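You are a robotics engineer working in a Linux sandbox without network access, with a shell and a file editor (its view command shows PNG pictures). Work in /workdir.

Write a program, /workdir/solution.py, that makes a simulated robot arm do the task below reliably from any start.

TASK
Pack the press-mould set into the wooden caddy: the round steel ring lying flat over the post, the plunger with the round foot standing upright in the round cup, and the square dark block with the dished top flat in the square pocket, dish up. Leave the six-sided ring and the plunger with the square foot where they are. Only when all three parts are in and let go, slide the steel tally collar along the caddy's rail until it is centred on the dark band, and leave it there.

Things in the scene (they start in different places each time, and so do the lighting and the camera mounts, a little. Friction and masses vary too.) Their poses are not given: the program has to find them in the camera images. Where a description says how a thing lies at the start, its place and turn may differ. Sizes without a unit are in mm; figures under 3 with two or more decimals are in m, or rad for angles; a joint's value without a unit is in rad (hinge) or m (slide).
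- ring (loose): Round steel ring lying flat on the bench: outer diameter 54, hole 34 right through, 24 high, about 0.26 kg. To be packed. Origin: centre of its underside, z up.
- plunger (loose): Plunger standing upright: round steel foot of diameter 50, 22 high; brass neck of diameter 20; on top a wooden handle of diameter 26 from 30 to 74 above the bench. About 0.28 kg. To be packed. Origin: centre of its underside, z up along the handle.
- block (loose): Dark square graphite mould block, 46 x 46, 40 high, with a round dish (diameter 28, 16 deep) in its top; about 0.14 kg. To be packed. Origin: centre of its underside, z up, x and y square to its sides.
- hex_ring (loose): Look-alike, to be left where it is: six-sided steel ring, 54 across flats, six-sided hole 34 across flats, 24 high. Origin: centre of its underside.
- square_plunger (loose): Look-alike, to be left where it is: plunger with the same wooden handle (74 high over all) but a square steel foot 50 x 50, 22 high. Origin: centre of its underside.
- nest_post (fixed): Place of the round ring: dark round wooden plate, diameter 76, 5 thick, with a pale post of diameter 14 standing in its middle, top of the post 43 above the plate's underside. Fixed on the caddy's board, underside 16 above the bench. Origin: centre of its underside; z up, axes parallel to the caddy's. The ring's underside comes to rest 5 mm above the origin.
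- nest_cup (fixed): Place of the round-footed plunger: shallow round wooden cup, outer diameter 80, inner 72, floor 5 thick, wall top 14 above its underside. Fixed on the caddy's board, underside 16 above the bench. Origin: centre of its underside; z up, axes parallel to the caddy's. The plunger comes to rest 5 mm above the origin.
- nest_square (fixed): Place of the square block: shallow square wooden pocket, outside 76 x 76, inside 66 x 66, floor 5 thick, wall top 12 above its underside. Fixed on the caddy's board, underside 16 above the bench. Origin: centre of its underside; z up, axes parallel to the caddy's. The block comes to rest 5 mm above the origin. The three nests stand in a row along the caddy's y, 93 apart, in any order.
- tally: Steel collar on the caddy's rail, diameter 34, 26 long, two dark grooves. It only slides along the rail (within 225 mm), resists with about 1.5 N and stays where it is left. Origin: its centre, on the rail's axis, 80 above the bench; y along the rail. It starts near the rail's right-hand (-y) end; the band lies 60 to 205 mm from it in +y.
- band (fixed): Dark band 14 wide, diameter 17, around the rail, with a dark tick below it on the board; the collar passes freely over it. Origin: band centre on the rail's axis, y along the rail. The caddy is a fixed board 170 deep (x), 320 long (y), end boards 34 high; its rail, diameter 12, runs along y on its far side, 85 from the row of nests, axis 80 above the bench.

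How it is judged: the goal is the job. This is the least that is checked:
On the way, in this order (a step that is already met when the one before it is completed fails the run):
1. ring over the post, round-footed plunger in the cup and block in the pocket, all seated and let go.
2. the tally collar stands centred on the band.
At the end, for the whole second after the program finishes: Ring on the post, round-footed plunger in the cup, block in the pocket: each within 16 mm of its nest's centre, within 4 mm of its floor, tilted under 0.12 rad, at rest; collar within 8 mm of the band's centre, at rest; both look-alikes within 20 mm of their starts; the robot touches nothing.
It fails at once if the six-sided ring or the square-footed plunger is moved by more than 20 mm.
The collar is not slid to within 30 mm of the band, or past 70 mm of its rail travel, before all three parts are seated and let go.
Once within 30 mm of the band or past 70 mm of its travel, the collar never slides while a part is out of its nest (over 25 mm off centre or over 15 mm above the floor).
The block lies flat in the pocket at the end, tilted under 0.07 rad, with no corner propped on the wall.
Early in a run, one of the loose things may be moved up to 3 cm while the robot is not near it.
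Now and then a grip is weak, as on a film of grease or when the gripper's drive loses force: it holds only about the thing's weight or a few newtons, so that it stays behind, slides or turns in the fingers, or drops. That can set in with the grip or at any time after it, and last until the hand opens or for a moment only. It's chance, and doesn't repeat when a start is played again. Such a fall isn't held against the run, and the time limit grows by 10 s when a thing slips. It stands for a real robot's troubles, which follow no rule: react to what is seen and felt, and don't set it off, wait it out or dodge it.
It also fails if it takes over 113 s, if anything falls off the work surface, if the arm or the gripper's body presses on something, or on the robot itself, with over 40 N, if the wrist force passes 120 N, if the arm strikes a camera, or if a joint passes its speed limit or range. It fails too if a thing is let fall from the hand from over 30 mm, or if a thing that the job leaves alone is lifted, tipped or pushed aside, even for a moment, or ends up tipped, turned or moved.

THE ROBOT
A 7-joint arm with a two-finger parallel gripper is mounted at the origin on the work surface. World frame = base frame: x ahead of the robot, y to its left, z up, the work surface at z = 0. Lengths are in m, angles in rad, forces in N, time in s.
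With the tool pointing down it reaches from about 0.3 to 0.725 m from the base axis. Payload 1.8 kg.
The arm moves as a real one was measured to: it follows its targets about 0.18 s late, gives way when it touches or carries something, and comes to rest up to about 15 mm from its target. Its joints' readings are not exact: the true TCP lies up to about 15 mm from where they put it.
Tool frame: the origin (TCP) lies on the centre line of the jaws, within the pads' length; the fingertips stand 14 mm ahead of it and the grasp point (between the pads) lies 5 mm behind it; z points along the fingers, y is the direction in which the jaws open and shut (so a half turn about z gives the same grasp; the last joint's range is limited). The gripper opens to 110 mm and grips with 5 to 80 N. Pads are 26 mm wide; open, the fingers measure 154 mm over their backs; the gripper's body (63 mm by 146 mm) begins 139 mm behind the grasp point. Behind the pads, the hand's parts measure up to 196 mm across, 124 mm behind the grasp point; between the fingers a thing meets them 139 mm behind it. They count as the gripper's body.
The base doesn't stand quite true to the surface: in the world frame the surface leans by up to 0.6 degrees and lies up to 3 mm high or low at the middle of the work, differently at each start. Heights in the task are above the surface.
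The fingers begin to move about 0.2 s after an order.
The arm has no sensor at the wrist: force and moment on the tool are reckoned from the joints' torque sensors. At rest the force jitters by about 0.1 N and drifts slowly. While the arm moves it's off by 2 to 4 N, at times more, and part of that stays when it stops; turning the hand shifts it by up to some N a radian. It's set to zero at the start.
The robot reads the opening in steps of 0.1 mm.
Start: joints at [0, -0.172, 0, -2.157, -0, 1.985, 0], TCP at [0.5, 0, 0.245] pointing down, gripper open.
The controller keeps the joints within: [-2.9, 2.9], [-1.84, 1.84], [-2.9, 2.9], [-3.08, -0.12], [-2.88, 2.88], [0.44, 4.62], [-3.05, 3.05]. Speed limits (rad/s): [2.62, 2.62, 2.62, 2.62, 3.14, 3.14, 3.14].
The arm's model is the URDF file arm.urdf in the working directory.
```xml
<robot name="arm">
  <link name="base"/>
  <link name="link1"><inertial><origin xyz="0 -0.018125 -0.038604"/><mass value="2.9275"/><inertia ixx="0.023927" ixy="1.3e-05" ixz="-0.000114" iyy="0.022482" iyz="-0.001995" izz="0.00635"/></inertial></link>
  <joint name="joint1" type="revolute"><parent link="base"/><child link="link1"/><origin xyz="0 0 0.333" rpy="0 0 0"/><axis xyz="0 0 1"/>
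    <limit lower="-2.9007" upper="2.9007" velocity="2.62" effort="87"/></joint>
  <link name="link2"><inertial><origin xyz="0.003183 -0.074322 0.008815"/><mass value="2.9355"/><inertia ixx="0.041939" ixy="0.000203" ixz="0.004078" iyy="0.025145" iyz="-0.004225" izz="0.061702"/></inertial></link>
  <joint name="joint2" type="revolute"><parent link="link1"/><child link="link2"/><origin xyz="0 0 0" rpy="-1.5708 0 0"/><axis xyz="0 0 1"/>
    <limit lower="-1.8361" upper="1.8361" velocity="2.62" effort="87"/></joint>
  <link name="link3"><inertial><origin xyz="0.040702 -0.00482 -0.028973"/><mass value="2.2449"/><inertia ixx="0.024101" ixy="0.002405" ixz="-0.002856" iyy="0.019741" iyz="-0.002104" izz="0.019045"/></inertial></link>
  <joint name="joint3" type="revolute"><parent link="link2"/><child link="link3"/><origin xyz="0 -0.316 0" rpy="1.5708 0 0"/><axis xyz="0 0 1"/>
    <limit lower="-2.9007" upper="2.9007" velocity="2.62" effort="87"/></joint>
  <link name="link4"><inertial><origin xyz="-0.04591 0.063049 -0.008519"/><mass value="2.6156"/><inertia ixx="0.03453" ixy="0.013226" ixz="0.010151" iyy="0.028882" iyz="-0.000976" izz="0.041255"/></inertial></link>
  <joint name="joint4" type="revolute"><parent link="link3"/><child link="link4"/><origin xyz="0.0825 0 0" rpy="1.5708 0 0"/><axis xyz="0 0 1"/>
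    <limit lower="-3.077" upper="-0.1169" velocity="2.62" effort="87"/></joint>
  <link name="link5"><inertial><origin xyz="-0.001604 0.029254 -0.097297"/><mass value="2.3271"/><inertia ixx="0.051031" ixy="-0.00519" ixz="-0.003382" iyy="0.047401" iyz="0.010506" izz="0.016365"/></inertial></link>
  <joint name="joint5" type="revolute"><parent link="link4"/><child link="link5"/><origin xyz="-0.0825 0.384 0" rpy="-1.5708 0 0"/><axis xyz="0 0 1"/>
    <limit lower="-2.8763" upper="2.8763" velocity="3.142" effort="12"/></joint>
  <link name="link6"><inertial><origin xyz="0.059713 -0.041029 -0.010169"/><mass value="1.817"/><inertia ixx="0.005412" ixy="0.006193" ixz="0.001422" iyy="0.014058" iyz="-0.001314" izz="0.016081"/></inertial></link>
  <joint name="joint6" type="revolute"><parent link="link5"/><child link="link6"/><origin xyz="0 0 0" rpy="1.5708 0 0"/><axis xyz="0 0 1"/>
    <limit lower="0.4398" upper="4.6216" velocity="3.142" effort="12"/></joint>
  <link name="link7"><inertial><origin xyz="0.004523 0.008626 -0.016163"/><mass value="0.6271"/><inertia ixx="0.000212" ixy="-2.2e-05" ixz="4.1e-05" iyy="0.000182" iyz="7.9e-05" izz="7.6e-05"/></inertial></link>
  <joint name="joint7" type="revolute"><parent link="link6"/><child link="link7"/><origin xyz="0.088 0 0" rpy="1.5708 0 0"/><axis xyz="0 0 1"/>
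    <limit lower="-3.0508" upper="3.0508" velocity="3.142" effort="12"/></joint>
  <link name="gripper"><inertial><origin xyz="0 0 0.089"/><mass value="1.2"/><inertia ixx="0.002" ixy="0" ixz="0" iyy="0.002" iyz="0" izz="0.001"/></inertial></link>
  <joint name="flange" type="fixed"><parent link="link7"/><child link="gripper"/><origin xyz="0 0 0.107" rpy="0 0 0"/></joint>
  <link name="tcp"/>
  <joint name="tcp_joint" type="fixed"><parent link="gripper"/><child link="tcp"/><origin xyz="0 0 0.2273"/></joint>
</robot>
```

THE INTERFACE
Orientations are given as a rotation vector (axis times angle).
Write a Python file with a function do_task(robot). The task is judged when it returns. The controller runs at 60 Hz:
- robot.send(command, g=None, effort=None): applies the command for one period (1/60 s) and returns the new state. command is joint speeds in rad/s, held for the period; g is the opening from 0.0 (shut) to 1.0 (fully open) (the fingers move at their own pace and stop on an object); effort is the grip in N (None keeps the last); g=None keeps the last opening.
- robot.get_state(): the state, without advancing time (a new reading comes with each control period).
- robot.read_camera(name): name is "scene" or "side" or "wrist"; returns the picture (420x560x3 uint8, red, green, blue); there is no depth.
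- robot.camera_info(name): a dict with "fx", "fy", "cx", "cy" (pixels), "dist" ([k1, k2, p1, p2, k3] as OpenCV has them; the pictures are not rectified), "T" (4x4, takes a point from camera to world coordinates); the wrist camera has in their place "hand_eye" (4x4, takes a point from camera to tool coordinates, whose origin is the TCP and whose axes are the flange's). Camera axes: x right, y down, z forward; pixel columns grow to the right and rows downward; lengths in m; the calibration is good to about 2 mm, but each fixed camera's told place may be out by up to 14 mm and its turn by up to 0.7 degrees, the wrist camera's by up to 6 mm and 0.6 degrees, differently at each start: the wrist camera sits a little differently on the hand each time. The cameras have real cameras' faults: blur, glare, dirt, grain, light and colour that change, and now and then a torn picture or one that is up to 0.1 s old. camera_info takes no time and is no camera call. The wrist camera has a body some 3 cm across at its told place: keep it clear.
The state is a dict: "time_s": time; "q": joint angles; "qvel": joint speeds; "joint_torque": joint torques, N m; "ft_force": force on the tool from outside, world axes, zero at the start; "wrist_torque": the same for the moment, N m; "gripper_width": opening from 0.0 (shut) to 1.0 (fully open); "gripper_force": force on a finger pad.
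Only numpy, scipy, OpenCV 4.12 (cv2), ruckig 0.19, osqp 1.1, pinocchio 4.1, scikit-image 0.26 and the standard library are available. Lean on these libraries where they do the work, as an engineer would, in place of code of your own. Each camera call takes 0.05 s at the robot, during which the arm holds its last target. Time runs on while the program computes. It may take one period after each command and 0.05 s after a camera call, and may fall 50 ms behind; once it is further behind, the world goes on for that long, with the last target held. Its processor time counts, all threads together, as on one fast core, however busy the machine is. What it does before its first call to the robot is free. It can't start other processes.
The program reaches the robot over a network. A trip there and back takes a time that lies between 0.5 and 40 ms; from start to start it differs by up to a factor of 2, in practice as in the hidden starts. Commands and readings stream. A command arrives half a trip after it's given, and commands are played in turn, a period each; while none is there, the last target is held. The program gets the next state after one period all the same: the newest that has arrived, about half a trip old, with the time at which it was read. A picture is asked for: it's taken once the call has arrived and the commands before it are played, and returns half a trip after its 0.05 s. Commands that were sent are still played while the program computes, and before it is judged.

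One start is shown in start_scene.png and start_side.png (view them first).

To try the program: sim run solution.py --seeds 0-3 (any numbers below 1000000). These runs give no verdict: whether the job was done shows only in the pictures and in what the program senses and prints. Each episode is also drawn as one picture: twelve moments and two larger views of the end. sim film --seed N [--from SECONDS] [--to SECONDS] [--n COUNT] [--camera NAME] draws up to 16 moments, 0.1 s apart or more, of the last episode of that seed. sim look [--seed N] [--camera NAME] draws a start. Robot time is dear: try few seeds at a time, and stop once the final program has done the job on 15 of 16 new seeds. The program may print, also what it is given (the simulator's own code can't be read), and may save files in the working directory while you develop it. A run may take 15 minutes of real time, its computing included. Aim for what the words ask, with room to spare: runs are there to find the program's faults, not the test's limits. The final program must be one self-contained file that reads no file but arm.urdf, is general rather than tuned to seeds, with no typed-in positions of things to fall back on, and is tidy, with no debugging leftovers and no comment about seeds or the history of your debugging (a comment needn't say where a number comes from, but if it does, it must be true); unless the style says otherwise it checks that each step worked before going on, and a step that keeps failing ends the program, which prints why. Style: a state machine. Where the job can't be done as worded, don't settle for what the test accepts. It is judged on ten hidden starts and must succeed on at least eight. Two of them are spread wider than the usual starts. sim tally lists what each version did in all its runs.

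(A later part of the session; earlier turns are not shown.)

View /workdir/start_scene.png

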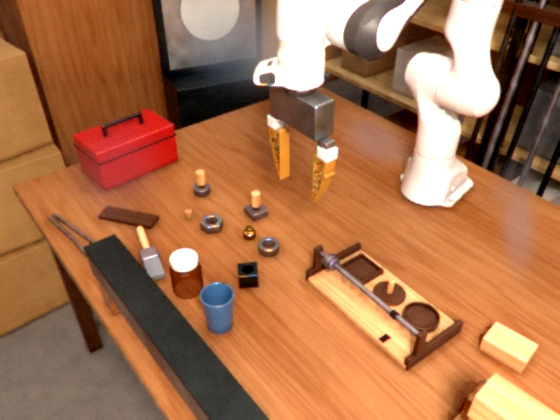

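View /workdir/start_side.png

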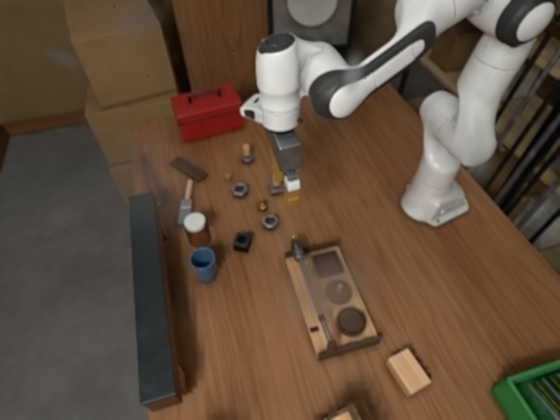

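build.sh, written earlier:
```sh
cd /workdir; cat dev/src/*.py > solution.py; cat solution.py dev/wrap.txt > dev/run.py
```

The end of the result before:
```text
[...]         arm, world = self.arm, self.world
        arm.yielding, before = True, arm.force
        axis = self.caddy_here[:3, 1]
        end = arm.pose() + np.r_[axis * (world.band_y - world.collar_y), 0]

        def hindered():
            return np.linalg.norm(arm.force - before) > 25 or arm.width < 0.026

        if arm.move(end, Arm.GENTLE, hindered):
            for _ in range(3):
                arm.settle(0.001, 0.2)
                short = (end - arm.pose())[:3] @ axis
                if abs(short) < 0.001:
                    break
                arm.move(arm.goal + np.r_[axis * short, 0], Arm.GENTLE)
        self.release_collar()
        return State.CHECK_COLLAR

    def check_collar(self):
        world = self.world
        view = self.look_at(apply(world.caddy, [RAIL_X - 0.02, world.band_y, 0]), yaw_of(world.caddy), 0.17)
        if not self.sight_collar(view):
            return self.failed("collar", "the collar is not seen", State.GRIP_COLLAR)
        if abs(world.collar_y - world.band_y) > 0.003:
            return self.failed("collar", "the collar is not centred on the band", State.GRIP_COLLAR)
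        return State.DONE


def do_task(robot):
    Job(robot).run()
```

```bash
cd /workdir && cat dev/build.sh dev/ed.py && cat dev/src/5_job.py
```

```bash
cd /workdir && cat dev/src/0_head.py dev/src/1_arm.py; grep -n "field_" dev/src/*; grep -n "torn" dev/src/*; sim tally
```

```text
cd /workdir; cat dev/src/*.py > solution.py; cat solution.py dev/wrap.txt > dev/run.py

def sub(p,*pairs):
    s=open(p).read()
    for a,b in zip(pairs[::2],pairs[1::2]):
        assert a in s,a
        s=s.replace(a,b)
    open(p,'w').write(s)
def between(p,a,b,new):
    s=open(p).read(); i=s.index(a); j=s.index(b,i); open(p,'w').write(s[:i]+new+s[j:])
A,S,V,W,J=('dev/src/'+n for n in ('1_arm.py','2_shapes.py','3_vision.py','4_world.py','5_job.py'))
# ---------------------------------------------------------------------------- the job

# Poses of the hand from which the camera takes in the arm's reach: its left, its right, and all of it again.
LEFT_SWEEP = [(0.41, 0.22, 0.30, 0.0)]
RIGHT_SWEEP = [(0.60, 0.00, 0.28, 0.0), (0.37, -0.03, 0.28, 0.0), (0.33, -0.28, 0.28, -0.6), (0.53, -0.29, 0.28, -0.5)]
SECOND_SWEEP = [(0.40, -0.42, 0.26, -0.8), (0.32, -0.15, 0.24, -0.4), (0.52, -0.14, 0.24, -0.2),
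                (0.55, 0.20, 0.28, 0.3), (0.31, 0.20, 0.28, 0.2)]
TRAVEL_HEIGHT = 0.14
GRIP_FORCE, COLLAR_FORCE = 40.0, 20.0
MAX_FAILURES = 5
MAX_TILT_IN_HAND = 0.22
FLAT_SIGMA, PROPPED_SIGMA = (0.003, 0.003, 0.001, 0, 0, 0.1), (0.004, 0.004, 0.004, 0.1, 0.1, 0.1)
FIRM_SIGMA, SLID_SIGMA = (0.002, 0.001, 0.001, 0, 0, 0.01), (0.004, 0.001, 0.007, 0.01, 0.15, 0.02)


class State(Enum):
    FIND_CADDY = auto()
    FIND_PARTS = auto()
    CALIBRATE = auto()
    FIND_COLLAR = auto()
    CHOOSE_PART = auto()
    LOCATE = auto()
    SEARCH = auto()
    GRASP = auto()
    LIFT = auto()
    CHECK_GRIP = auto()
    CARRY = auto()
    SEAT = auto()
    SET_DOWN = auto()
    CHECK_PART = auto()
    CHECK_SET = auto()
    GRIP_COLLAR = auto()
    SLIDE_COLLAR = auto()
    CHECK_COLLAR = auto()
    DONE = auto()


class Job:
    """The state machine: each state is the method of its name, which returns the next state."""

    def __init__(self, robot):
        self.robot, self.arm, self.world = robot, Arm(robot), World()
        self.camera = Camera(robot.camera_info("wrist"))
        self.failures = Counter()
        self.views, self.caddy_views, self.sightings = [], [], []
        self.to_pack = list(PARTS)
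        self.strayed = set()  # parts that have been in the hand, and so may lean or lie on the caddy
        self.name = None      # the part being worked on
        self.held = None      # its pose in the tool frame while it is gripped
        self.firm_width = None
        self.plan = self.route = self.caddy_here = None

    def run(self):
        state = State.FIND_CADDY
        try:
            while state is not State.DONE:
                self.say(state.name)
                state = getattr(self, state.name.lower())()
            self.say("done: the set is packed and the collar is on the band")
        except Trouble as trouble:
            self.say(f"giving up in {state.name}: {trouble}")
        self.arm.hold(0.1)

    def say(self, text):
        print(f"{self.arm.time:6.1f} s  {self.name or '':8}{text}")

    def failed(self, step, why, next_state):
        """Count a failed step. Gives the state that tries again, unless the step keeps failing."""
        self.say(why)
        self.failures[step, self.name] += 1
        if self.failures[step, self.name] >= MAX_FAILURES:
            raise Trouble(f"{why} ({MAX_FAILURES} times)")
        return next_state

    # -- looking and moving

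    def look(self):
        self.arm.rest()
        pictures = [self.robot.read_camera("wrist") for _ in range(2)]
        first, second = (cv2.resize(picture, (70, 105), interpolation=cv2.INTER_AREA) for picture in pictures)
        if cv2.absdiff(first, second).mean(axis=(1, 2)).max() > 8:      # one is torn: a third outvotes it
            picture = np.sort(pictures + [self.robot.read_camera("wrist")], axis=0)[1]
        else:
            picture = cv2.addWeighted(pictures[0], 0.5, pictures[1], 0.5, 0)
        return View(self.camera, picture, np.array(self.arm.state["q"]), self.arm.tool(), self.arm.width)

    def look_from(self, pose):
        self.rise()
        self.arm.set_jaws(MAX_OPENING)
        self.arm.move(pose)
        self.arm.settle(0.003, 0.15)
        return self.look()

    def look_at(self, point, yaw, height=TRAVEL_HEIGHT):
        """Look from a little behind the point, so that the fingers don't hide what is beside it."""
        back = 0.02 + 0.15 * height
        place = np.asarray(point[:2]) - back * np.array([np.cos(yaw), np.sin(yaw)])
        place *= np.clip(np.linalg.norm(place), INNER_REACH, OUTER_REACH) / np.linalg.norm(place)
        return self.look_from([*place, height, yaw])

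    def look_at_caddy(self, turn=0.0, height=0.22):
        return self.look_at(apply(self.world.caddy, [0.03, 0, 0]), yaw_of(self.world.caddy) + turn, height)

    def move_to_height(self, height, pace, stop_if=None):
        return self.arm.move([*self.arm.goal[:2], height, self.arm.goal[3]], pace, stop_if)

    def rise(self):
        if self.arm.goal[2] < TRAVEL_HEIGHT - 0.015:
            self.move_to_height(TRAVEL_HEIGHT - 0.01, Arm.CARRY)

    def sight_around(self, view, pose, span):
        """Update the loose things that the view shows near the pose. Is the part being worked on among them?"""
        world, name = self.world, self.name
        grid = Grid(pose[:2, 3] - span, pose[:2, 3] + span, 0.0015)
        seen = {one.name: one for one in sight_things(view, grid, sigma=FLAT_SIGMA).values()
                if one.merit > 0.55 and not world.on_caddy(one.pose)}
        for other, one in seen.items():
            if other != name and other in world.things and apart(one.pose, world.things[other]) < 0.045:
                world.things[other] = one.pose
        found = seen.get(name)
        if found and any(apart(found.pose, other) < 0.035 for _, other in world.loose(but=name)):
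            found = None
        score = view.match(found.shape, found.pose)[0] if found else 0.6
        if name in self.strayed:
            leaning = sight_leaning(view.without(world.loose(but=name)), name, pose[:2, 3],
                                    NEST_FLOOR if world.on_caddy(pose) else 0.0)
            if leaning and leaning.merit > score + 0.08:
                found = leaning
        if found is None or name == "block" and view.match(DISH, found.pose)[0] < 0.4:
            return False
        world.things[name] = found.pose
        return True

    def sight_in_nest(self, view, name):
        """Is the part seen seated in its nest?"""
        world, shape = self.world, SHAPES[name]
        caddy = world.caddy_in(view)
        nest = world.nest(name, caddy)
        grid = Grid(nest[:2, 3] - 0.065, nest[:2, 3] + 0.065, 0.0015)
        guesses = [nest] + [pose for _, pose in Scan(view, grid, NEST_FLOOR).best(shape, 2)]
        pose, score = max((fit_plainest(shape, view, [(guess, FLAT_SIGMA), (guess, PROPPED_SIGMA)], 8)
                           for guess in guesses), key=lambda found: found[1])
        if score < 0.55 or view.match(shape, pose)[1] < 0.5:
            return False
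        x, y, _ = 1000 * apply(np.linalg.inv(nest), pose[:3, 3])
        self.say(f"{name} is ({x:.1f}, {y:.1f}) mm off its nest's centre, tilt {tilt_of(pose):.2f}, match {score:.2f}")
        if not world.is_seated(name, pose, caddy):
            return False
        world.things[name] = pose
        return True

    # -- the part in the hand

    def grip_lost(self):
        return self.arm.width < PARTS[self.name].width - 0.010

    def grip_weak(self):
        return self.arm.state["gripper_force"] < 0.8 * GRIP_FORCE

    def slipping(self):
        return self.grip_weak() or abs(self.arm.width - self.firm_width) > 0.0006

    def sight_in_hand(self, view):
        """Update the part's pose in the hand. Returns how far it has shifted there, or None if it is not seen."""
        shape, expected = SHAPES[self.name], view.tool @ self.held
        trials = [(expected, FIRM_SIGMA), (expected, SLID_SIGMA), (frame([0, 0, -0.014]) @ expected, SLID_SIGMA)]
        pose, score = fit_plainest(shape, view, trials, 20)
        shift = np.abs(apply(pose, shape.vertices) - apply(expected, shape.vertices)).max()
        self.say(f"in the hand: shifted {1000 * shift:.1f} mm, tilt {tilt_of(pose):.2f}, match {score:.2f}")
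        if score < 0.45:
            return None
        self.held = np.linalg.inv(view.tool) @ pose
        return shift

    def hang(self):
        """How far the lowest point of the held part is below the fingertips."""
        return max(apply(self.held, SHAPES[self.name].vertices)[:, 2].max() - TIP_AHEAD, 0.0)

    def hand_over(self, point, yaw, height):
        """The hand's pose that has the held part over the point with its underside at the height."""
        offset = rot_z(yaw) @ TOOL_DOWN @ apply(self.held, [0, 0, 0.01])
        return np.r_[point[:2] - offset[:2], height + self.hang(), yaw]

    def descend(self, height, pace, force):
        """Go down until the height or a push of the given force, and ease off there. Returns whether it was a push."""
        arm, pushed = self.arm, self.arm.pushed(force)
        if self.move_to_height(min(height, arm.goal[2]), pace, lambda: pushed() or self.grip_lost()):
            return False
        arm.hold(0.05)
        arm.yielding = True
        self.move_to_height(arm.pose()[2], Arm.GENTLE)
        arm.yielding = False
        return True

    def lower_onto(self, floor):
        """Lower the held part until it is felt to stand. Returns by how much that was higher than expected."""
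        arm, level = self.arm, floor + self.hang()
        if self.descend(level + 0.008, Arm.GENTLE, 8.0):
            self.move_to_height(arm.goal[2] + 0.003, Arm.GENTLE)
        if not self.grip_lost():
            arm.settle(0.0015, 0.25)
            self.descend(level - 0.009, Arm.FEEL, 4.5)
        return arm.pose()[2] - level

    def let_go(self):
        """Open the jaws. From here on the part is taken to be where the hand left it."""
        arm = self.arm
        self.world.things[self.name] = frame([*apply(arm.tool() @ self.held, [0, 0, 0.01])[:2], 0], arm.goal[3])
        arm.set_jaws(PARTS[self.name].width + 2 * JAW_ROOM)
        arm.await_jaws()
        self.held, arm.payload = None, 0.0
        self.strayed.add(self.name)

    def dropped(self):
        self.let_go()
        over_nest = apart(self.world.things[self.name], self.world.nest(self.name)) < 0.015
        return self.failed("hold", "the part was dropped", State.CHECK_PART if over_nest else State.LOCATE)

    # -- states: finding everything

    def sweep(self, poses):
        views = [self.look_from(pose) for pose in poses]
        self.views += views
        return views

    def find_caddy(self):
        world = self.world
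        views = self.sweep(SECOND_SWEEP[2:]) if self.views else self.sweep([self.arm.goal] + LEFT_SWEEP)
        if not world.find_caddy(views):
            return self.failed("caddy", "the caddy is not seen", State.FIND_CADDY)
        self.caddy_views = [self.look_at_caddy(turn, height) for turn, height in ((1.1, 0.2), (0, 0.22), (-1.0, 0.2))]
        self.views += self.caddy_views
        if world.read_nest_order(self.caddy_views) < 0.55:
            return self.failed("caddy", "the nests are not recognised", State.FIND_CADDY)
        return State.FIND_PARTS

    def find_parts(self):
        world, first = self.world, not self.failures["parts", None]
        views = self.sweep(RIGHT_SWEEP if first else SECOND_SWEEP)
        if first and calibrate_hand_eye(self.camera, self.views) < 0.5:
            self.say("the fingers are hard to see: the camera's told place is used")
        grid = Grid((0.24, -0.62), (0.84, 0.34), 0.002)
        self.sightings += [one for view in views for one in sight_things(view, grid).values()
                           if one.merit > (0.7 if world.on_caddy(one.pose) else 0.52)]
        seen = {one.name for one in world.identify(self.sightings) if one.merit > 0.6 or not first}
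        missing = [name for name in (SHAPES if first else PARTS) if name not in seen]
        if missing:
            return self.failed("parts", f"not seen: {', '.join(missing)}", State.FIND_PARTS)
        return State.CALIBRATE

    def calibrate(self):
        world = self.world
        sightings = world.identify(self.sightings) + world.sight_caddy(self.views)
        errors, hand_eye, poses, misfit = adjust_bundle(self.camera, sightings, {"caddy": world.caddy, **world.things})
        if misfit > 1.5:
            return self.failed("parts", "the views do not agree with each other", State.FIND_PARTS)
        self.say(f"the views agree to {misfit:.2f} pixels; the nests are for {', '.join(world.order)}")
        self.camera.hand_eye, world.caddy, world.things = hand_eye, poses.pop("caddy"), poses
        self.arm.adopt(errors)
        for view in self.views:
            view.place(self.arm.kinematics.tool(view.q))
        return State.FIND_COLLAR

    def find_collar(self):
        world = self.world
        sights = [(view, world.caddy_in(view)) for view in self.caddy_views]
        world.collar_y, collar_match = find_on_rail(COLLAR, sights, -0.135, -0.04)
        world.band_y, band_match = find_on_rail(BAND, sights, world.collar_y + 0.045, 0.135)
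        if min(collar_match, band_match) < 0.28:
            self.caddy_views = [self.look_at_caddy(turn, 0.18) for turn in (0.4, -0.4)]
            return self.failed("rail", "the collar or the band is not seen", State.FIND_COLLAR)
        self.say(f"the band is {1000 * (world.band_y - world.collar_y):.1f} mm from the collar, "
                 f"match {band_match:.2f} and {collar_match:.2f}")
        for view in self.views:
            world.note_clutter(view)
        return State.CHOOSE_PART

    # -- states: packing one part

    def choose_part(self):
        """Parts go in the order of PARTS, except that one that is hemmed in waits for the others."""
        if not self.to_pack:
            self.name = None
            return State.CHECK_SET
        self.name = min(self.to_pack, key=lambda name: max(self.world.plan_grasp(name).risk, 1.0))
        return State.LOCATE

    def locate(self):
        world, name = self.world, self.name
        rough = world.plan_grasp(name, self.arm.goal[3] if name in self.strayed else None).pose
        view = self.look_at(rough, rough[3])
        if not self.sight_around(view, world.things[name], 0.2 if name in self.strayed else 0.13):
            return self.failed("locate", "the part is not where it was thought to be", State.SEARCH)
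        world.note_clutter(view, weight=6.0)
        self.plan = world.plan_grasp(name, rough[3])
        self.say(f"to be gripped at {np.round(self.plan.pose, 3)}, tilt {tilt_of(world.things[name]):.2f}, "
                 f"risk {self.plan.risk:.2f}")
        return State.GRASP

    def search(self):
        """Look for the part from higher up: first where it was lost, then all over the bench."""
        lost = self.world.things[self.name][:2, 3]
        places = [(lost, bearing(lost) + turn) for turn in (0.0, 0.9)]
        places += [(np.array(pose[:2]) + [0.07, 0], pose[3]) for pose in LEFT_SWEEP + RIGHT_SWEEP]
        for point, yaw in places:
            if self.sight_around(self.look_at(point, yaw, 0.24), frame([*point, 0]), 0.25):
                return State.LOCATE
        raise Trouble(f"the {self.name} is nowhere to be seen standing; it may have fallen over")

    def grasp(self):
        arm, part, pose = self.arm, PARTS[self.name], self.plan.pose
        arm.set_jaws(self.plan.opening, GRIP_FORCE)
        arm.move([*pose[:2], TRAVEL_HEIGHT - 0.015, pose[3]], Arm.CARRY)
        arm.settle(0.002, 0.3)
        top = pose[2] - part.grip_at + part.height
        pushed = arm.pushed(7.0)
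        if not (self.move_to_height(top + 0.012, Arm.NEAR, pushed) and self.move_to_height(pose[2], Arm.GENTLE, pushed)):
            arm.hold(0.05)
            reached = arm.pose()[2]
            self.say(f"the fingers met something {1000 * (reached - pose[2]):.1f} mm short")
            self.move_to_height(reached + 0.003, Arm.GENTLE)
            if reached > top - 0.011:
                return self.failed("grasp", "the fingers do not get down around the part", State.LOCATE)
        arm.settle(0.001, 0.5)
        arm.set_jaws(0.0)
        arm.await_jaws()
        self.held = self.pose_between_jaws()
        if not -0.008 < arm.width - part.width < 0.004 or self.grip_weak():
            why = f"the grip feels wrong ({1000 * arm.width:.1f} mm, {arm.state['gripper_force']:.0f} N)"
            self.let_go()
            return self.failed("grasp", why, State.LOCATE)
        return State.LIFT

    def pose_between_jaws(self):
        """The part's pose in the tool frame once the jaws have centred it and squared it up."""
        part, seen = PARTS[self.name], np.linalg.inv(self.arm.tool()) @ self.world.things[self.name]
        middle = np.array([0, 0, (part.grip_at + part.height) / 2])
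        x, _, z = apply(seen, middle)
        lean = twist([0, 0, 0, 0, np.arctan2(seen[0, 2], -seen[2, 2]), 0])
        return frame([x, 0, z]) @ twist([0, 0, 0, np.pi, 0, 0]) @ lean @ frame(-middle)

    def lift(self):
        arm = self.arm
        self.route = self.world.plan_route(self.name, arm.goal[:2])
        arm.payload = PARTS[self.name].mass
        self.move_to_height(arm.goal[2] + 0.02, Arm.NEAR, self.grip_weak)
        return State.CHECK_GRIP

    def check_grip(self):
        self.arm.hold(0.1)
        if self.grip_lost():
            return self.dropped()
        if self.grip_weak():
            return self.failed("hold", "the grip has gone weak", State.SET_DOWN)
        view = self.look()
        shift = self.sight_in_hand(view)
        tolerated = 0.009 + 0.002 * self.failures["hold", self.name]
        if shift is None or shift > tolerated or tilt_of(view.tool @ self.held) > MAX_TILT_IN_HAND:
            return self.failed("hold", "the part has slid or leans in the hand", State.SET_DOWN)
        self.firm_width = self.arm.width
        return State.CARRY

    def carry(self):
        """A slip stops the hand, except on the last leg: a part that falls on the caddy's edge tumbles."""
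        arm, seat_yaw = self.arm, self.world.plan_seat_yaw(self.name)
        while self.route:
            stop = self.route[0]
            pose = self.hand_over(stop, arm.goal[3] if len(self.route) > 2 else seat_yaw, stop[2])
            level = abs(pose[2] - arm.goal[2]) < 0.004 or self.move_to_height(pose[2], Arm.CARRY, self.slipping)
            if not (level and arm.move(pose, Arm.CARRY, self.slipping if len(self.route) > 1 else self.grip_lost)):
                self.say("a slip is felt")
                return State.CHECK_GRIP
            self.route.popleft()
        return State.SEAT

    def seat(self):
        arm, world, name = self.arm, self.world, self.name
        arm.settle(0.002, 0.2)
        view = self.look()
        if self.grip_lost():
            return self.dropped()
        self.sight_in_hand(view)
        world.things[name] = view.tool @ self.held
        if tilt_of(world.things[name]) > MAX_TILT_IN_HAND:
            return self.failed("hold", "the part leans in the hand", State.SET_DOWN)
        nest = world.nest(name, world.caddy_in(view))
        arm.move([*self.hand_over(nest[:3, 3], arm.goal[3], 0)[:2], *arm.goal[2:]], Arm.NEAR)
        arm.settle(0.001, 0.4)
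        early = self.lower_onto(nest[2, 3])
        if self.grip_lost():
            return self.dropped()
        self.say(f"touched down {1000 * early:.1f} mm above where it should")
        if early > 0.005:
            view = self.look()
            off_centre = self.sight_in_hand(view) is not None and apart(view.tool @ self.held, nest) > 0.008
            if off_centre or arm.pose()[2] - self.hang() > nest[2, 3] + 0.017:
                self.move_to_height(arm.goal[2] + 0.025, Arm.NEAR)
                return self.failed("seat", "the part stands on the nest's wall or post", State.SEAT)
        self.let_go()
        return State.CHECK_PART

    def set_down(self):
        """Put a part that is poorly held on the nearest level place, to grip it anew."""
        arm, world, name = self.arm, self.world, self.name
        here, taken_from = arm.tool() @ self.held, world.things[name]
        if apart(here, taken_from) > 0.012 or world.on_caddy(taken_from) or tilt_of(taken_from) > 0.1:
            spot, height = world.plan_set_down(name, here[:2, 3])
            if np.linalg.norm(spot - here[:2, 3]) > 0.005:
                pose = self.hand_over(spot, arm.goal[3], height)
                pose[2] = max(pose[2], arm.goal[2])
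                if self.move_to_height(pose[2], Arm.NEAR, self.grip_lost):
                    arm.move(pose, Arm.CARRY, self.grip_lost)
        if not self.grip_lost():
            self.lower_onto(0.0)
        self.let_go()
        return State.LOCATE

    def check_part(self):
        nest, yaw = self.world.nest(self.name)[:3, 3], self.arm.goal[3]
        for turn in (0.0, -0.7 * np.sign(yaw - bearing(nest))):
            if self.sight_in_nest(self.look_at(nest, yaw + turn, TRAVEL_HEIGHT - 0.01), self.name):
                self.to_pack.remove(self.name)
                return State.CHOOSE_PART
        return self.failed("check", "the part is not seated", State.LOCATE)

    # -- states: the collar

    def check_set(self):
        """Look at all three parts once more. One that is in doubt goes through its own check again."""
        view = self.look_at_caddy(height=0.17)
        for name in PARTS:
            if not self.failures["set", name] and not self.sight_in_nest(view, name):
                self.name, self.to_pack = name, [name]
                return self.failed("set", "the part needs a closer look", State.CHECK_PART)
        return State.GRIP_COLLAR

    def rail_pose(self, along, height):
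        """The hand's pose over the rail with its jaws across it."""
        point = apply(self.caddy_here, [RAIL_X, along, height])
        return np.r_[point, yaw_of(self.caddy_here) + np.pi / 2]

    def sight_collar(self, view):
        world = self.world
        self.caddy_here = world.caddy_in(view)
        along, score = find_on_rail(COLLAR, [(view, self.caddy_here)], -0.135, 0.135)
        self.say(f"collar is {1000 * (along - world.band_y):.1f} mm from the band, match {score:.2f}")
        if score > 0.3:
            world.collar_y = along
        return score > 0.3

    def grip_collar(self):
        arm, world = self.arm, self.world
        self.caddy_here = world.caddy
        above = self.rail_pose(world.collar_y, TRAVEL_HEIGHT)
        if not self.sight_collar(self.look_at(above, above[3], 0.16)):
            return self.failed("collar", "the collar is not seen", State.GRIP_COLLAR)
        arm.set_jaws(0.034 + 2 * JAW_ROOM, COLLAR_FORCE)
        arm.move(self.rail_pose(world.collar_y, RAIL_Z + 0.04), Arm.CARRY)
        arm.settle(0.0015, 0.3)
        if not self.move_to_height(RAIL_Z - 0.013, Arm.GENTLE, arm.pushed(7.0)):
            return self.failed("collar", "the fingers met something on the way down", State.GRIP_COLLAR)
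        arm.settle(0.001, 0.5)
        arm.set_jaws(0.0)
        arm.await_jaws()
        if not 0.028 < arm.width < 0.037:
            self.release_collar()
            return self.failed("collar", "the jaws did not close on the collar", State.GRIP_COLLAR)
        return State.SLIDE_COLLAR

    def release_collar(self):
        self.arm.set_jaws(0.034 + 2 * JAW_ROOM)
        self.arm.await_jaws()
        self.arm.yielding = False

    def slide_collar(self):
        arm, world = self.arm, self.world
        arm.yielding, before = True, arm.force
        axis = self.caddy_here[:3, 1]
        end = arm.pose() + np.r_[axis * (world.band_y - world.collar_y), 0]

        def hindered():
            return np.linalg.norm(arm.force - before) > 25 or arm.width < 0.026

        if arm.move(end, Arm.GENTLE, hindered):
            for _ in range(3):
                arm.settle(0.001, 0.2)
                short = (end - arm.pose())[:3] @ axis
                if abs(short) < 0.001:
                    break
                arm.move(arm.goal + np.r_[axis * short, 0], Arm.GENTLE)
        self.release_collar()
        return State.CHECK_COLLAR

    def check_collar(self):
        world = self.world
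        view = self.look_at(apply(world.caddy, [RAIL_X - 0.02, world.band_y, 0]), yaw_of(world.caddy), 0.17)
        if not self.sight_collar(view):
            return self.failed("collar", "the collar is not seen", State.GRIP_COLLAR)
        if abs(world.collar_y - world.band_y) > 0.003:
            return self.failed("collar", "the collar is not centred on the band", State.GRIP_COLLAR)
        return State.DONE


def do_task(robot):
    Job(robot).run()
```

```text
"""Pack the press-mould set into the caddy, then slide the tally collar onto the band.

Everything is found with the wrist camera, by fitting the things' known edges to its pictures.
The job runs as a state machine (class Job). Units are m, rad, N and s.
"""
from collections import Counter, deque
from copy import copy
from dataclasses import dataclass
from enum import Enum, auto
from itertools import permutations

import cv2
import numpy as np
import pinocchio as pin
from ruckig import InputParameter, Ruckig, Trajectory
from scipy.ndimage import median_filter
from scipy.optimize import approx_fprime

cv2.setNumThreads(1)


def rot_z(angle):
    c, s = np.cos(angle), np.sin(angle)
    return np.array([[c, -s, 0.0], [s, c, 0.0], [0.0, 0.0, 1.0]])


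def wrap(angle, period=2 * np.pi):
    return (angle + period / 2) % period - period / 2


def bearing(point):
    return np.arctan2(point[1], point[0])


def frame(position, yaw=0.0):
    pose = np.eye(4)
    pose[:3, :3], pose[:3, 3] = rot_z(yaw), position
    return pose


def twist(motion):
    return pin.exp6(np.asarray(motion, float)).homogeneous


def apply(pose, points):
    return np.asarray(points) @ pose[:3, :3].T + pose[:3, 3]


def yaw_of(pose):
    return np.arctan2(pose[1, 0], pose[0, 0])


def tilt_of(pose):
    return np.arccos(min(1.0, pose[2, 2]))


def apart(pose, other):
    """Level distance between two poses."""
    return np.linalg.norm(pose[:2, 3] - other[:2, 3])


# ---------------------------------------------------------------------------- arm

DT = 1 / 60
MAX_OPENING = 0.110
TIP_AHEAD = 0.014
TOOL_DOWN = np.diag([1.0, -1.0, -1.0])


class Kinematics:
    """The arm's model, with its errors once they are known.

    The errors are: seven offsets of the joint readings; the sag of joints 2 and 4 per N m of their
    load; the base's height over the bench, and its lean about x and y.
    """

    ERROR_SIGMA = np.r_[0.002, [0.012] * 3, [0.02] * 3, 4e-4, 4e-4, 0.003, 0.006, 0.006]

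    def __init__(self):
        self.model = pin.buildModelFromUrdf("arm.urdf")
        self.data = self.model.createData()
        self.tcp, self.flange = self.model.getFrameId("tcp"), self.model.getFrameId("gripper")
        self.set_errors(0 * self.ERROR_SIGMA)

    def set_errors(self, errors):
        self.offsets, self.sag = errors[:7], np.array([0, errors[7], 0, errors[8], 0, 0, 0])
        self.base = twist([0, 0, *errors[9:], 0])

    def tool(self, q):
        load = pin.computeGeneralizedGravity(self.model, self.data, q)
        pin.framesForwardKinematics(self.model, self.data, q + self.offsets + self.sag * load)
        return self.base @ self.data.oMf[self.tcp].homogeneous

    def jacobian(self, q, link):
        return pin.computeFrameJacobian(self.model, self.data, q, link, pin.LOCAL_WORLD_ALIGNED)

    def solve(self, pose, q):
        """Joint readings, next to q and with its third joint, that put the hand at the pose."""
        q, free = q.copy(), [0, 1, 3, 4, 5, 6]
        position, rotation = pose[:3] + [0, 0, TIP_AHEAD], rot_z(pose[3]) @ TOOL_DOWN
        for _ in range(2):
            tool = self.tool(q)
            error = np.r_[position - tool[:3, 3], pin.log3(rotation @ tool[:3, :3].T)]
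            jac = self.jacobian(q, self.tcp)[:, free]
            q[free] += np.linalg.solve(jac.T @ jac + 1e-4 * np.eye(6), jac.T @ error)
        return np.clip(q, self.model.lowerPositionLimit + 0.1, self.model.upperPositionLimit - 0.1)


class Arm:
    """Moves the downward-pointing hand through poses (x, y, z of the fingertips, yaw).

    The arm acts like springs and dampers with dry friction in the joints. Its targets are
    therefore led by what that model needs, and trimmed by feedback on the joint readings.
    """

    JOINT_SPRING = np.array([40.0, 30.0, 50.0, 25.0, 35.0, 25.0, 10.0])
    JOINT_DAMPER = np.array([6.5, 6.3, 5.0, 6.3, 3.0, 3.0, 1.5])
    FLANGE_SPRING = np.array([400.0, 400.0, 400.0, 15.0, 15.0, 15.0])
    FLANGE_DAMPER = np.array([37.0, 37.0, 37.0, 2.0, 2.0, 2.0])
    FRICTION = np.array([0.75, 1.35, 0.68, 1.2, 0.4, 0.38, 0.5])
    ROTOR_INERTIA = 0.12
    DELAY_TICKS = 3
    GAIN_P, GAIN_I, GAIN_D = 1.0, 6.0, 0.08
    TRIM_LIMIT = 0.05
    COMMAND_LIMIT = 2.4
    JOINT_SPEED = np.array([1.4] * 6 + [1.8])
    JOINT_ACCELERATION = np.array([4.0] * 6 + [5.5])
    FAST = (0.45, 1.3)      # speed and acceleration of the hand
    CARRY = (0.32, 0.9)
    NEAR = (0.14, 0.6)
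    GENTLE = (0.08, 0.4)
    FEEL = (0.025, 0.3)

    def __init__(self, robot):
        self.kinematics = Kinematics()
        self.robot = robot
        self.state = robot.get_state()
        self.target = np.array(self.state["q"], float)
        self.q_ref = self.target.copy()
        self.v_ref = np.zeros(7)
        self.trim = np.zeros(7)
        self.past = deque([(self.q_ref, self.v_ref)] * self.DELAY_TICKS, self.DELAY_TICKS)
        self.forces = deque([np.zeros(3)], 6)
        self.goal = np.zeros(4)
        self.goal = self.pose()
        self.opening, self.effort = MAX_OPENING, 20.0
        self.payload = 0.0
        self.yielding = False     # while the hand is held by something, errors are not trimmed away

    @property
    def time(self):
        return self.state["time_s"]

    @property
    def width(self):
        return self.state["gripper_width"] * MAX_OPENING

    @property
    def force(self):
        return np.mean(self.forces, axis=0)

    def tool(self):
        return self.kinematics.tool(np.asarray(self.state["q"]))

    def pose(self):
        tool = self.tool()
        yaw = self.goal[3] + wrap(yaw_of(tool) - self.goal[3])
        return np.r_[apply(tool, [0, 0, TIP_AHEAD]), yaw]

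    def _tick(self, pose=None):
        """One control period: towards a pose, or with the joint targets held if there is none."""
        kinematics, command, v_ref = self.kinematics, np.zeros(7), np.zeros(7)
        if pose is not None:
            q_ref = kinematics.solve(pose, self.q_ref)
            v_ref = (q_ref - self.q_ref) / DT
            a_ref = np.clip((v_ref - self.v_ref) / DT, -8, 8)
            self.q_ref, self.goal = q_ref, pose
            error = self.past[0][0] - self.state["q"]
            v_error = self.past[0][1] - self.state["qvel"]
            jac = kinematics.jacobian(q_ref, kinematics.flange)
            spring = np.diag(self.JOINT_SPRING) + jac.T * self.FLANGE_SPRING @ jac
            damper = np.diag(self.JOINT_DAMPER) + jac.T * self.FLANGE_DAMPER @ jac
            inertia = pin.crba(kinematics.model, kinematics.data, q_ref) + self.ROTOR_INERTIA * np.eye(7)
            torque = (damper @ v_ref + inertia @ a_ref + jac[2] * 9.81 * self.payload
                      + 0.8 * self.FRICTION * np.tanh(v_ref / 0.02 + error / 0.004))
            learning = 0 if self.yielding else self.GAIN_I * DT / (1 + (np.abs(self.past[0][1]).max() / 0.25) ** 2)
            self.trim = np.clip(self.trim + learning * np.clip(error, -0.01, 0.01), -self.TRIM_LIMIT, self.TRIM_LIMIT)
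            target = (q_ref + np.linalg.solve(spring, torque) + self.trim
                      + self.GAIN_P * error + self.GAIN_D * v_error)
            command = (target - self.target) / DT
            command /= max(1, np.abs(command).max() / self.COMMAND_LIMIT)
        self.v_ref = v_ref
        self.past.append((self.q_ref, v_ref))
        self.target = self.target + command * DT
        self.state = self.robot.send(command, self.opening / MAX_OPENING, self.effort)
        self.forces.append(np.asarray(self.state["ft_force"]))

    def move(self, pose, pace=FAST, stop_if=None):
        """Straight move. Returns False if stop_if() came true on the way, after braking."""
        step = np.array(pose, float) - self.goal
        joints = [self.q_ref]
        for share in np.linspace(0, 1, 13):
            joints.append(self.kinematics.solve(self.goal + step * share, joints[-1]))
        spans = np.r_[np.linalg.norm(step[:3]), 12 * np.abs(np.diff(joints[1:], axis=0)).max(axis=0)] + 1e-5
        plan = InputParameter(1)
        plan.target_position = [1.0]
        plan.max_velocity = [min(np.r_[pace[0], self.JOINT_SPEED] / spans)]
        plan.max_acceleration = [min(np.r_[pace[1], self.JOINT_ACCELERATION] / spans)]
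        plan.max_jerk = [8 * plan.max_acceleration[0]]
        path, start = Trajectory(1), self.goal
        Ruckig(1).calculate(plan, path)
        for t in np.arange(DT, path.duration + DT, DT):
            share, rate, _ = path.at_time(min(t, path.duration))
            self._tick(start + step * share[0])
            if stop_if is not None and stop_if():
                ticks = int(rate[0] / plan.max_acceleration[0] / 2 / DT)
                for left in range(ticks, 0, -1):
                    self._tick(self.goal + step * rate[0] * DT * left / (ticks + 1))
                return False
        return True

    def settle(self, tolerance=0.001, timeout=0.8):
        """Servo on the goal until the hand is there and still."""
        for tick in range(int(timeout / DT)):
            self._tick(self.goal)
            off = np.linalg.norm(self.pose()[:3] - self.goal[:3])
            if tick >= self.DELAY_TICKS and off < tolerance and np.abs(self.state["qvel"]).max() < 0.02:
                return

    def hold(self, seconds):
        for _ in range(round(seconds / DT)):
            self._tick()

    def rest(self):
        """Hold the targets until the arm has been still for longer than a picture may be old."""
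        still = 0
        for _ in range(40):
            self._tick()
            still = still + 1 if np.abs(self.state["qvel"]).max() < 0.01 else 0
            if still >= 6:
                return

    def adopt(self, errors):
        """Blend the model's errors in; the hand comes upright over its goal meanwhile."""
        for share in (1 - np.cos(np.linspace(0, np.pi, 24))) / 2:
            self.kinematics.set_errors(share * errors)
            self._tick(self.goal)

    def pushed(self, limit):
        """A test for move(): has the upward force on the hand grown by more than the limit since now?"""
        before = self.force[2]
        return lambda: self.force[2] - before > limit

    def set_jaws(self, opening, effort=None):
        self.opening = float(np.clip(opening, 0, MAX_OPENING))
        self.effort = self.effort if effort is None else effort

    def await_jaws(self):
        self.hold(0.3)
        for _ in range(20):
            before = self.width
            self.hold(0.07)
            if abs(self.width - before) < 0.0003:
                return


dev/src/3_vision.py:94:        field_ = lookup(self.edges, pixels[:, None] + normals[:, None] * steps[:, None])
dev/src/3_vision.py:96:        return field_[..., 1] * (nx * nx - ny * ny) + field_[..., 2] * 2 * nx * ny, field_[..., 0]
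dev/src/5_job.py:81:        if cv2.absdiff(first, second).mean(axis=(1, 2)).max() > 8:      # one is torn: a third outvotes it
version 1, dev/collect.py: 2 runs, on seeds 0-1; peak wrist force 4 N, highest fall 0 mm, largest shift of a thing to be left alone 0 mm
version 2, dev/collect2.py: 6 runs, on seeds 2-7; peak wrist force 3 N, highest fall 0 mm, largest shift of a thing to be left alone 0 mm
version 3, dev/run.py: 2 runs, on seeds 3-4; peak wrist force 7 N, highest fall 0 mm, largest shift of a thing to be left alone 0 mm
version 4, dev/run.py: 8 runs, on seeds 0-2,5-9; peak wrist force 10 N, highest fall 0 mm, largest shift of a thing to be left alone 0 mm
version 5, dev/run.py: 2 runs, on seeds 10-11; peak wrist force 7 N, highest fall 28 mm, largest shift of a thing to be left alone 0 mm
version 6, dev/run.py: 3 runs, on seeds 12-14; peak wrist force 11 N, highest fall 47 mm, largest shift of a thing to be left alone 0 mm
version 7, dev/run.py: 2 runs, on seeds 15-16; peak wrist force 18 N, highest fall 43 mm, largest shift of a thing to be left alone 0 mm
The program as it stands hasn't run.
```

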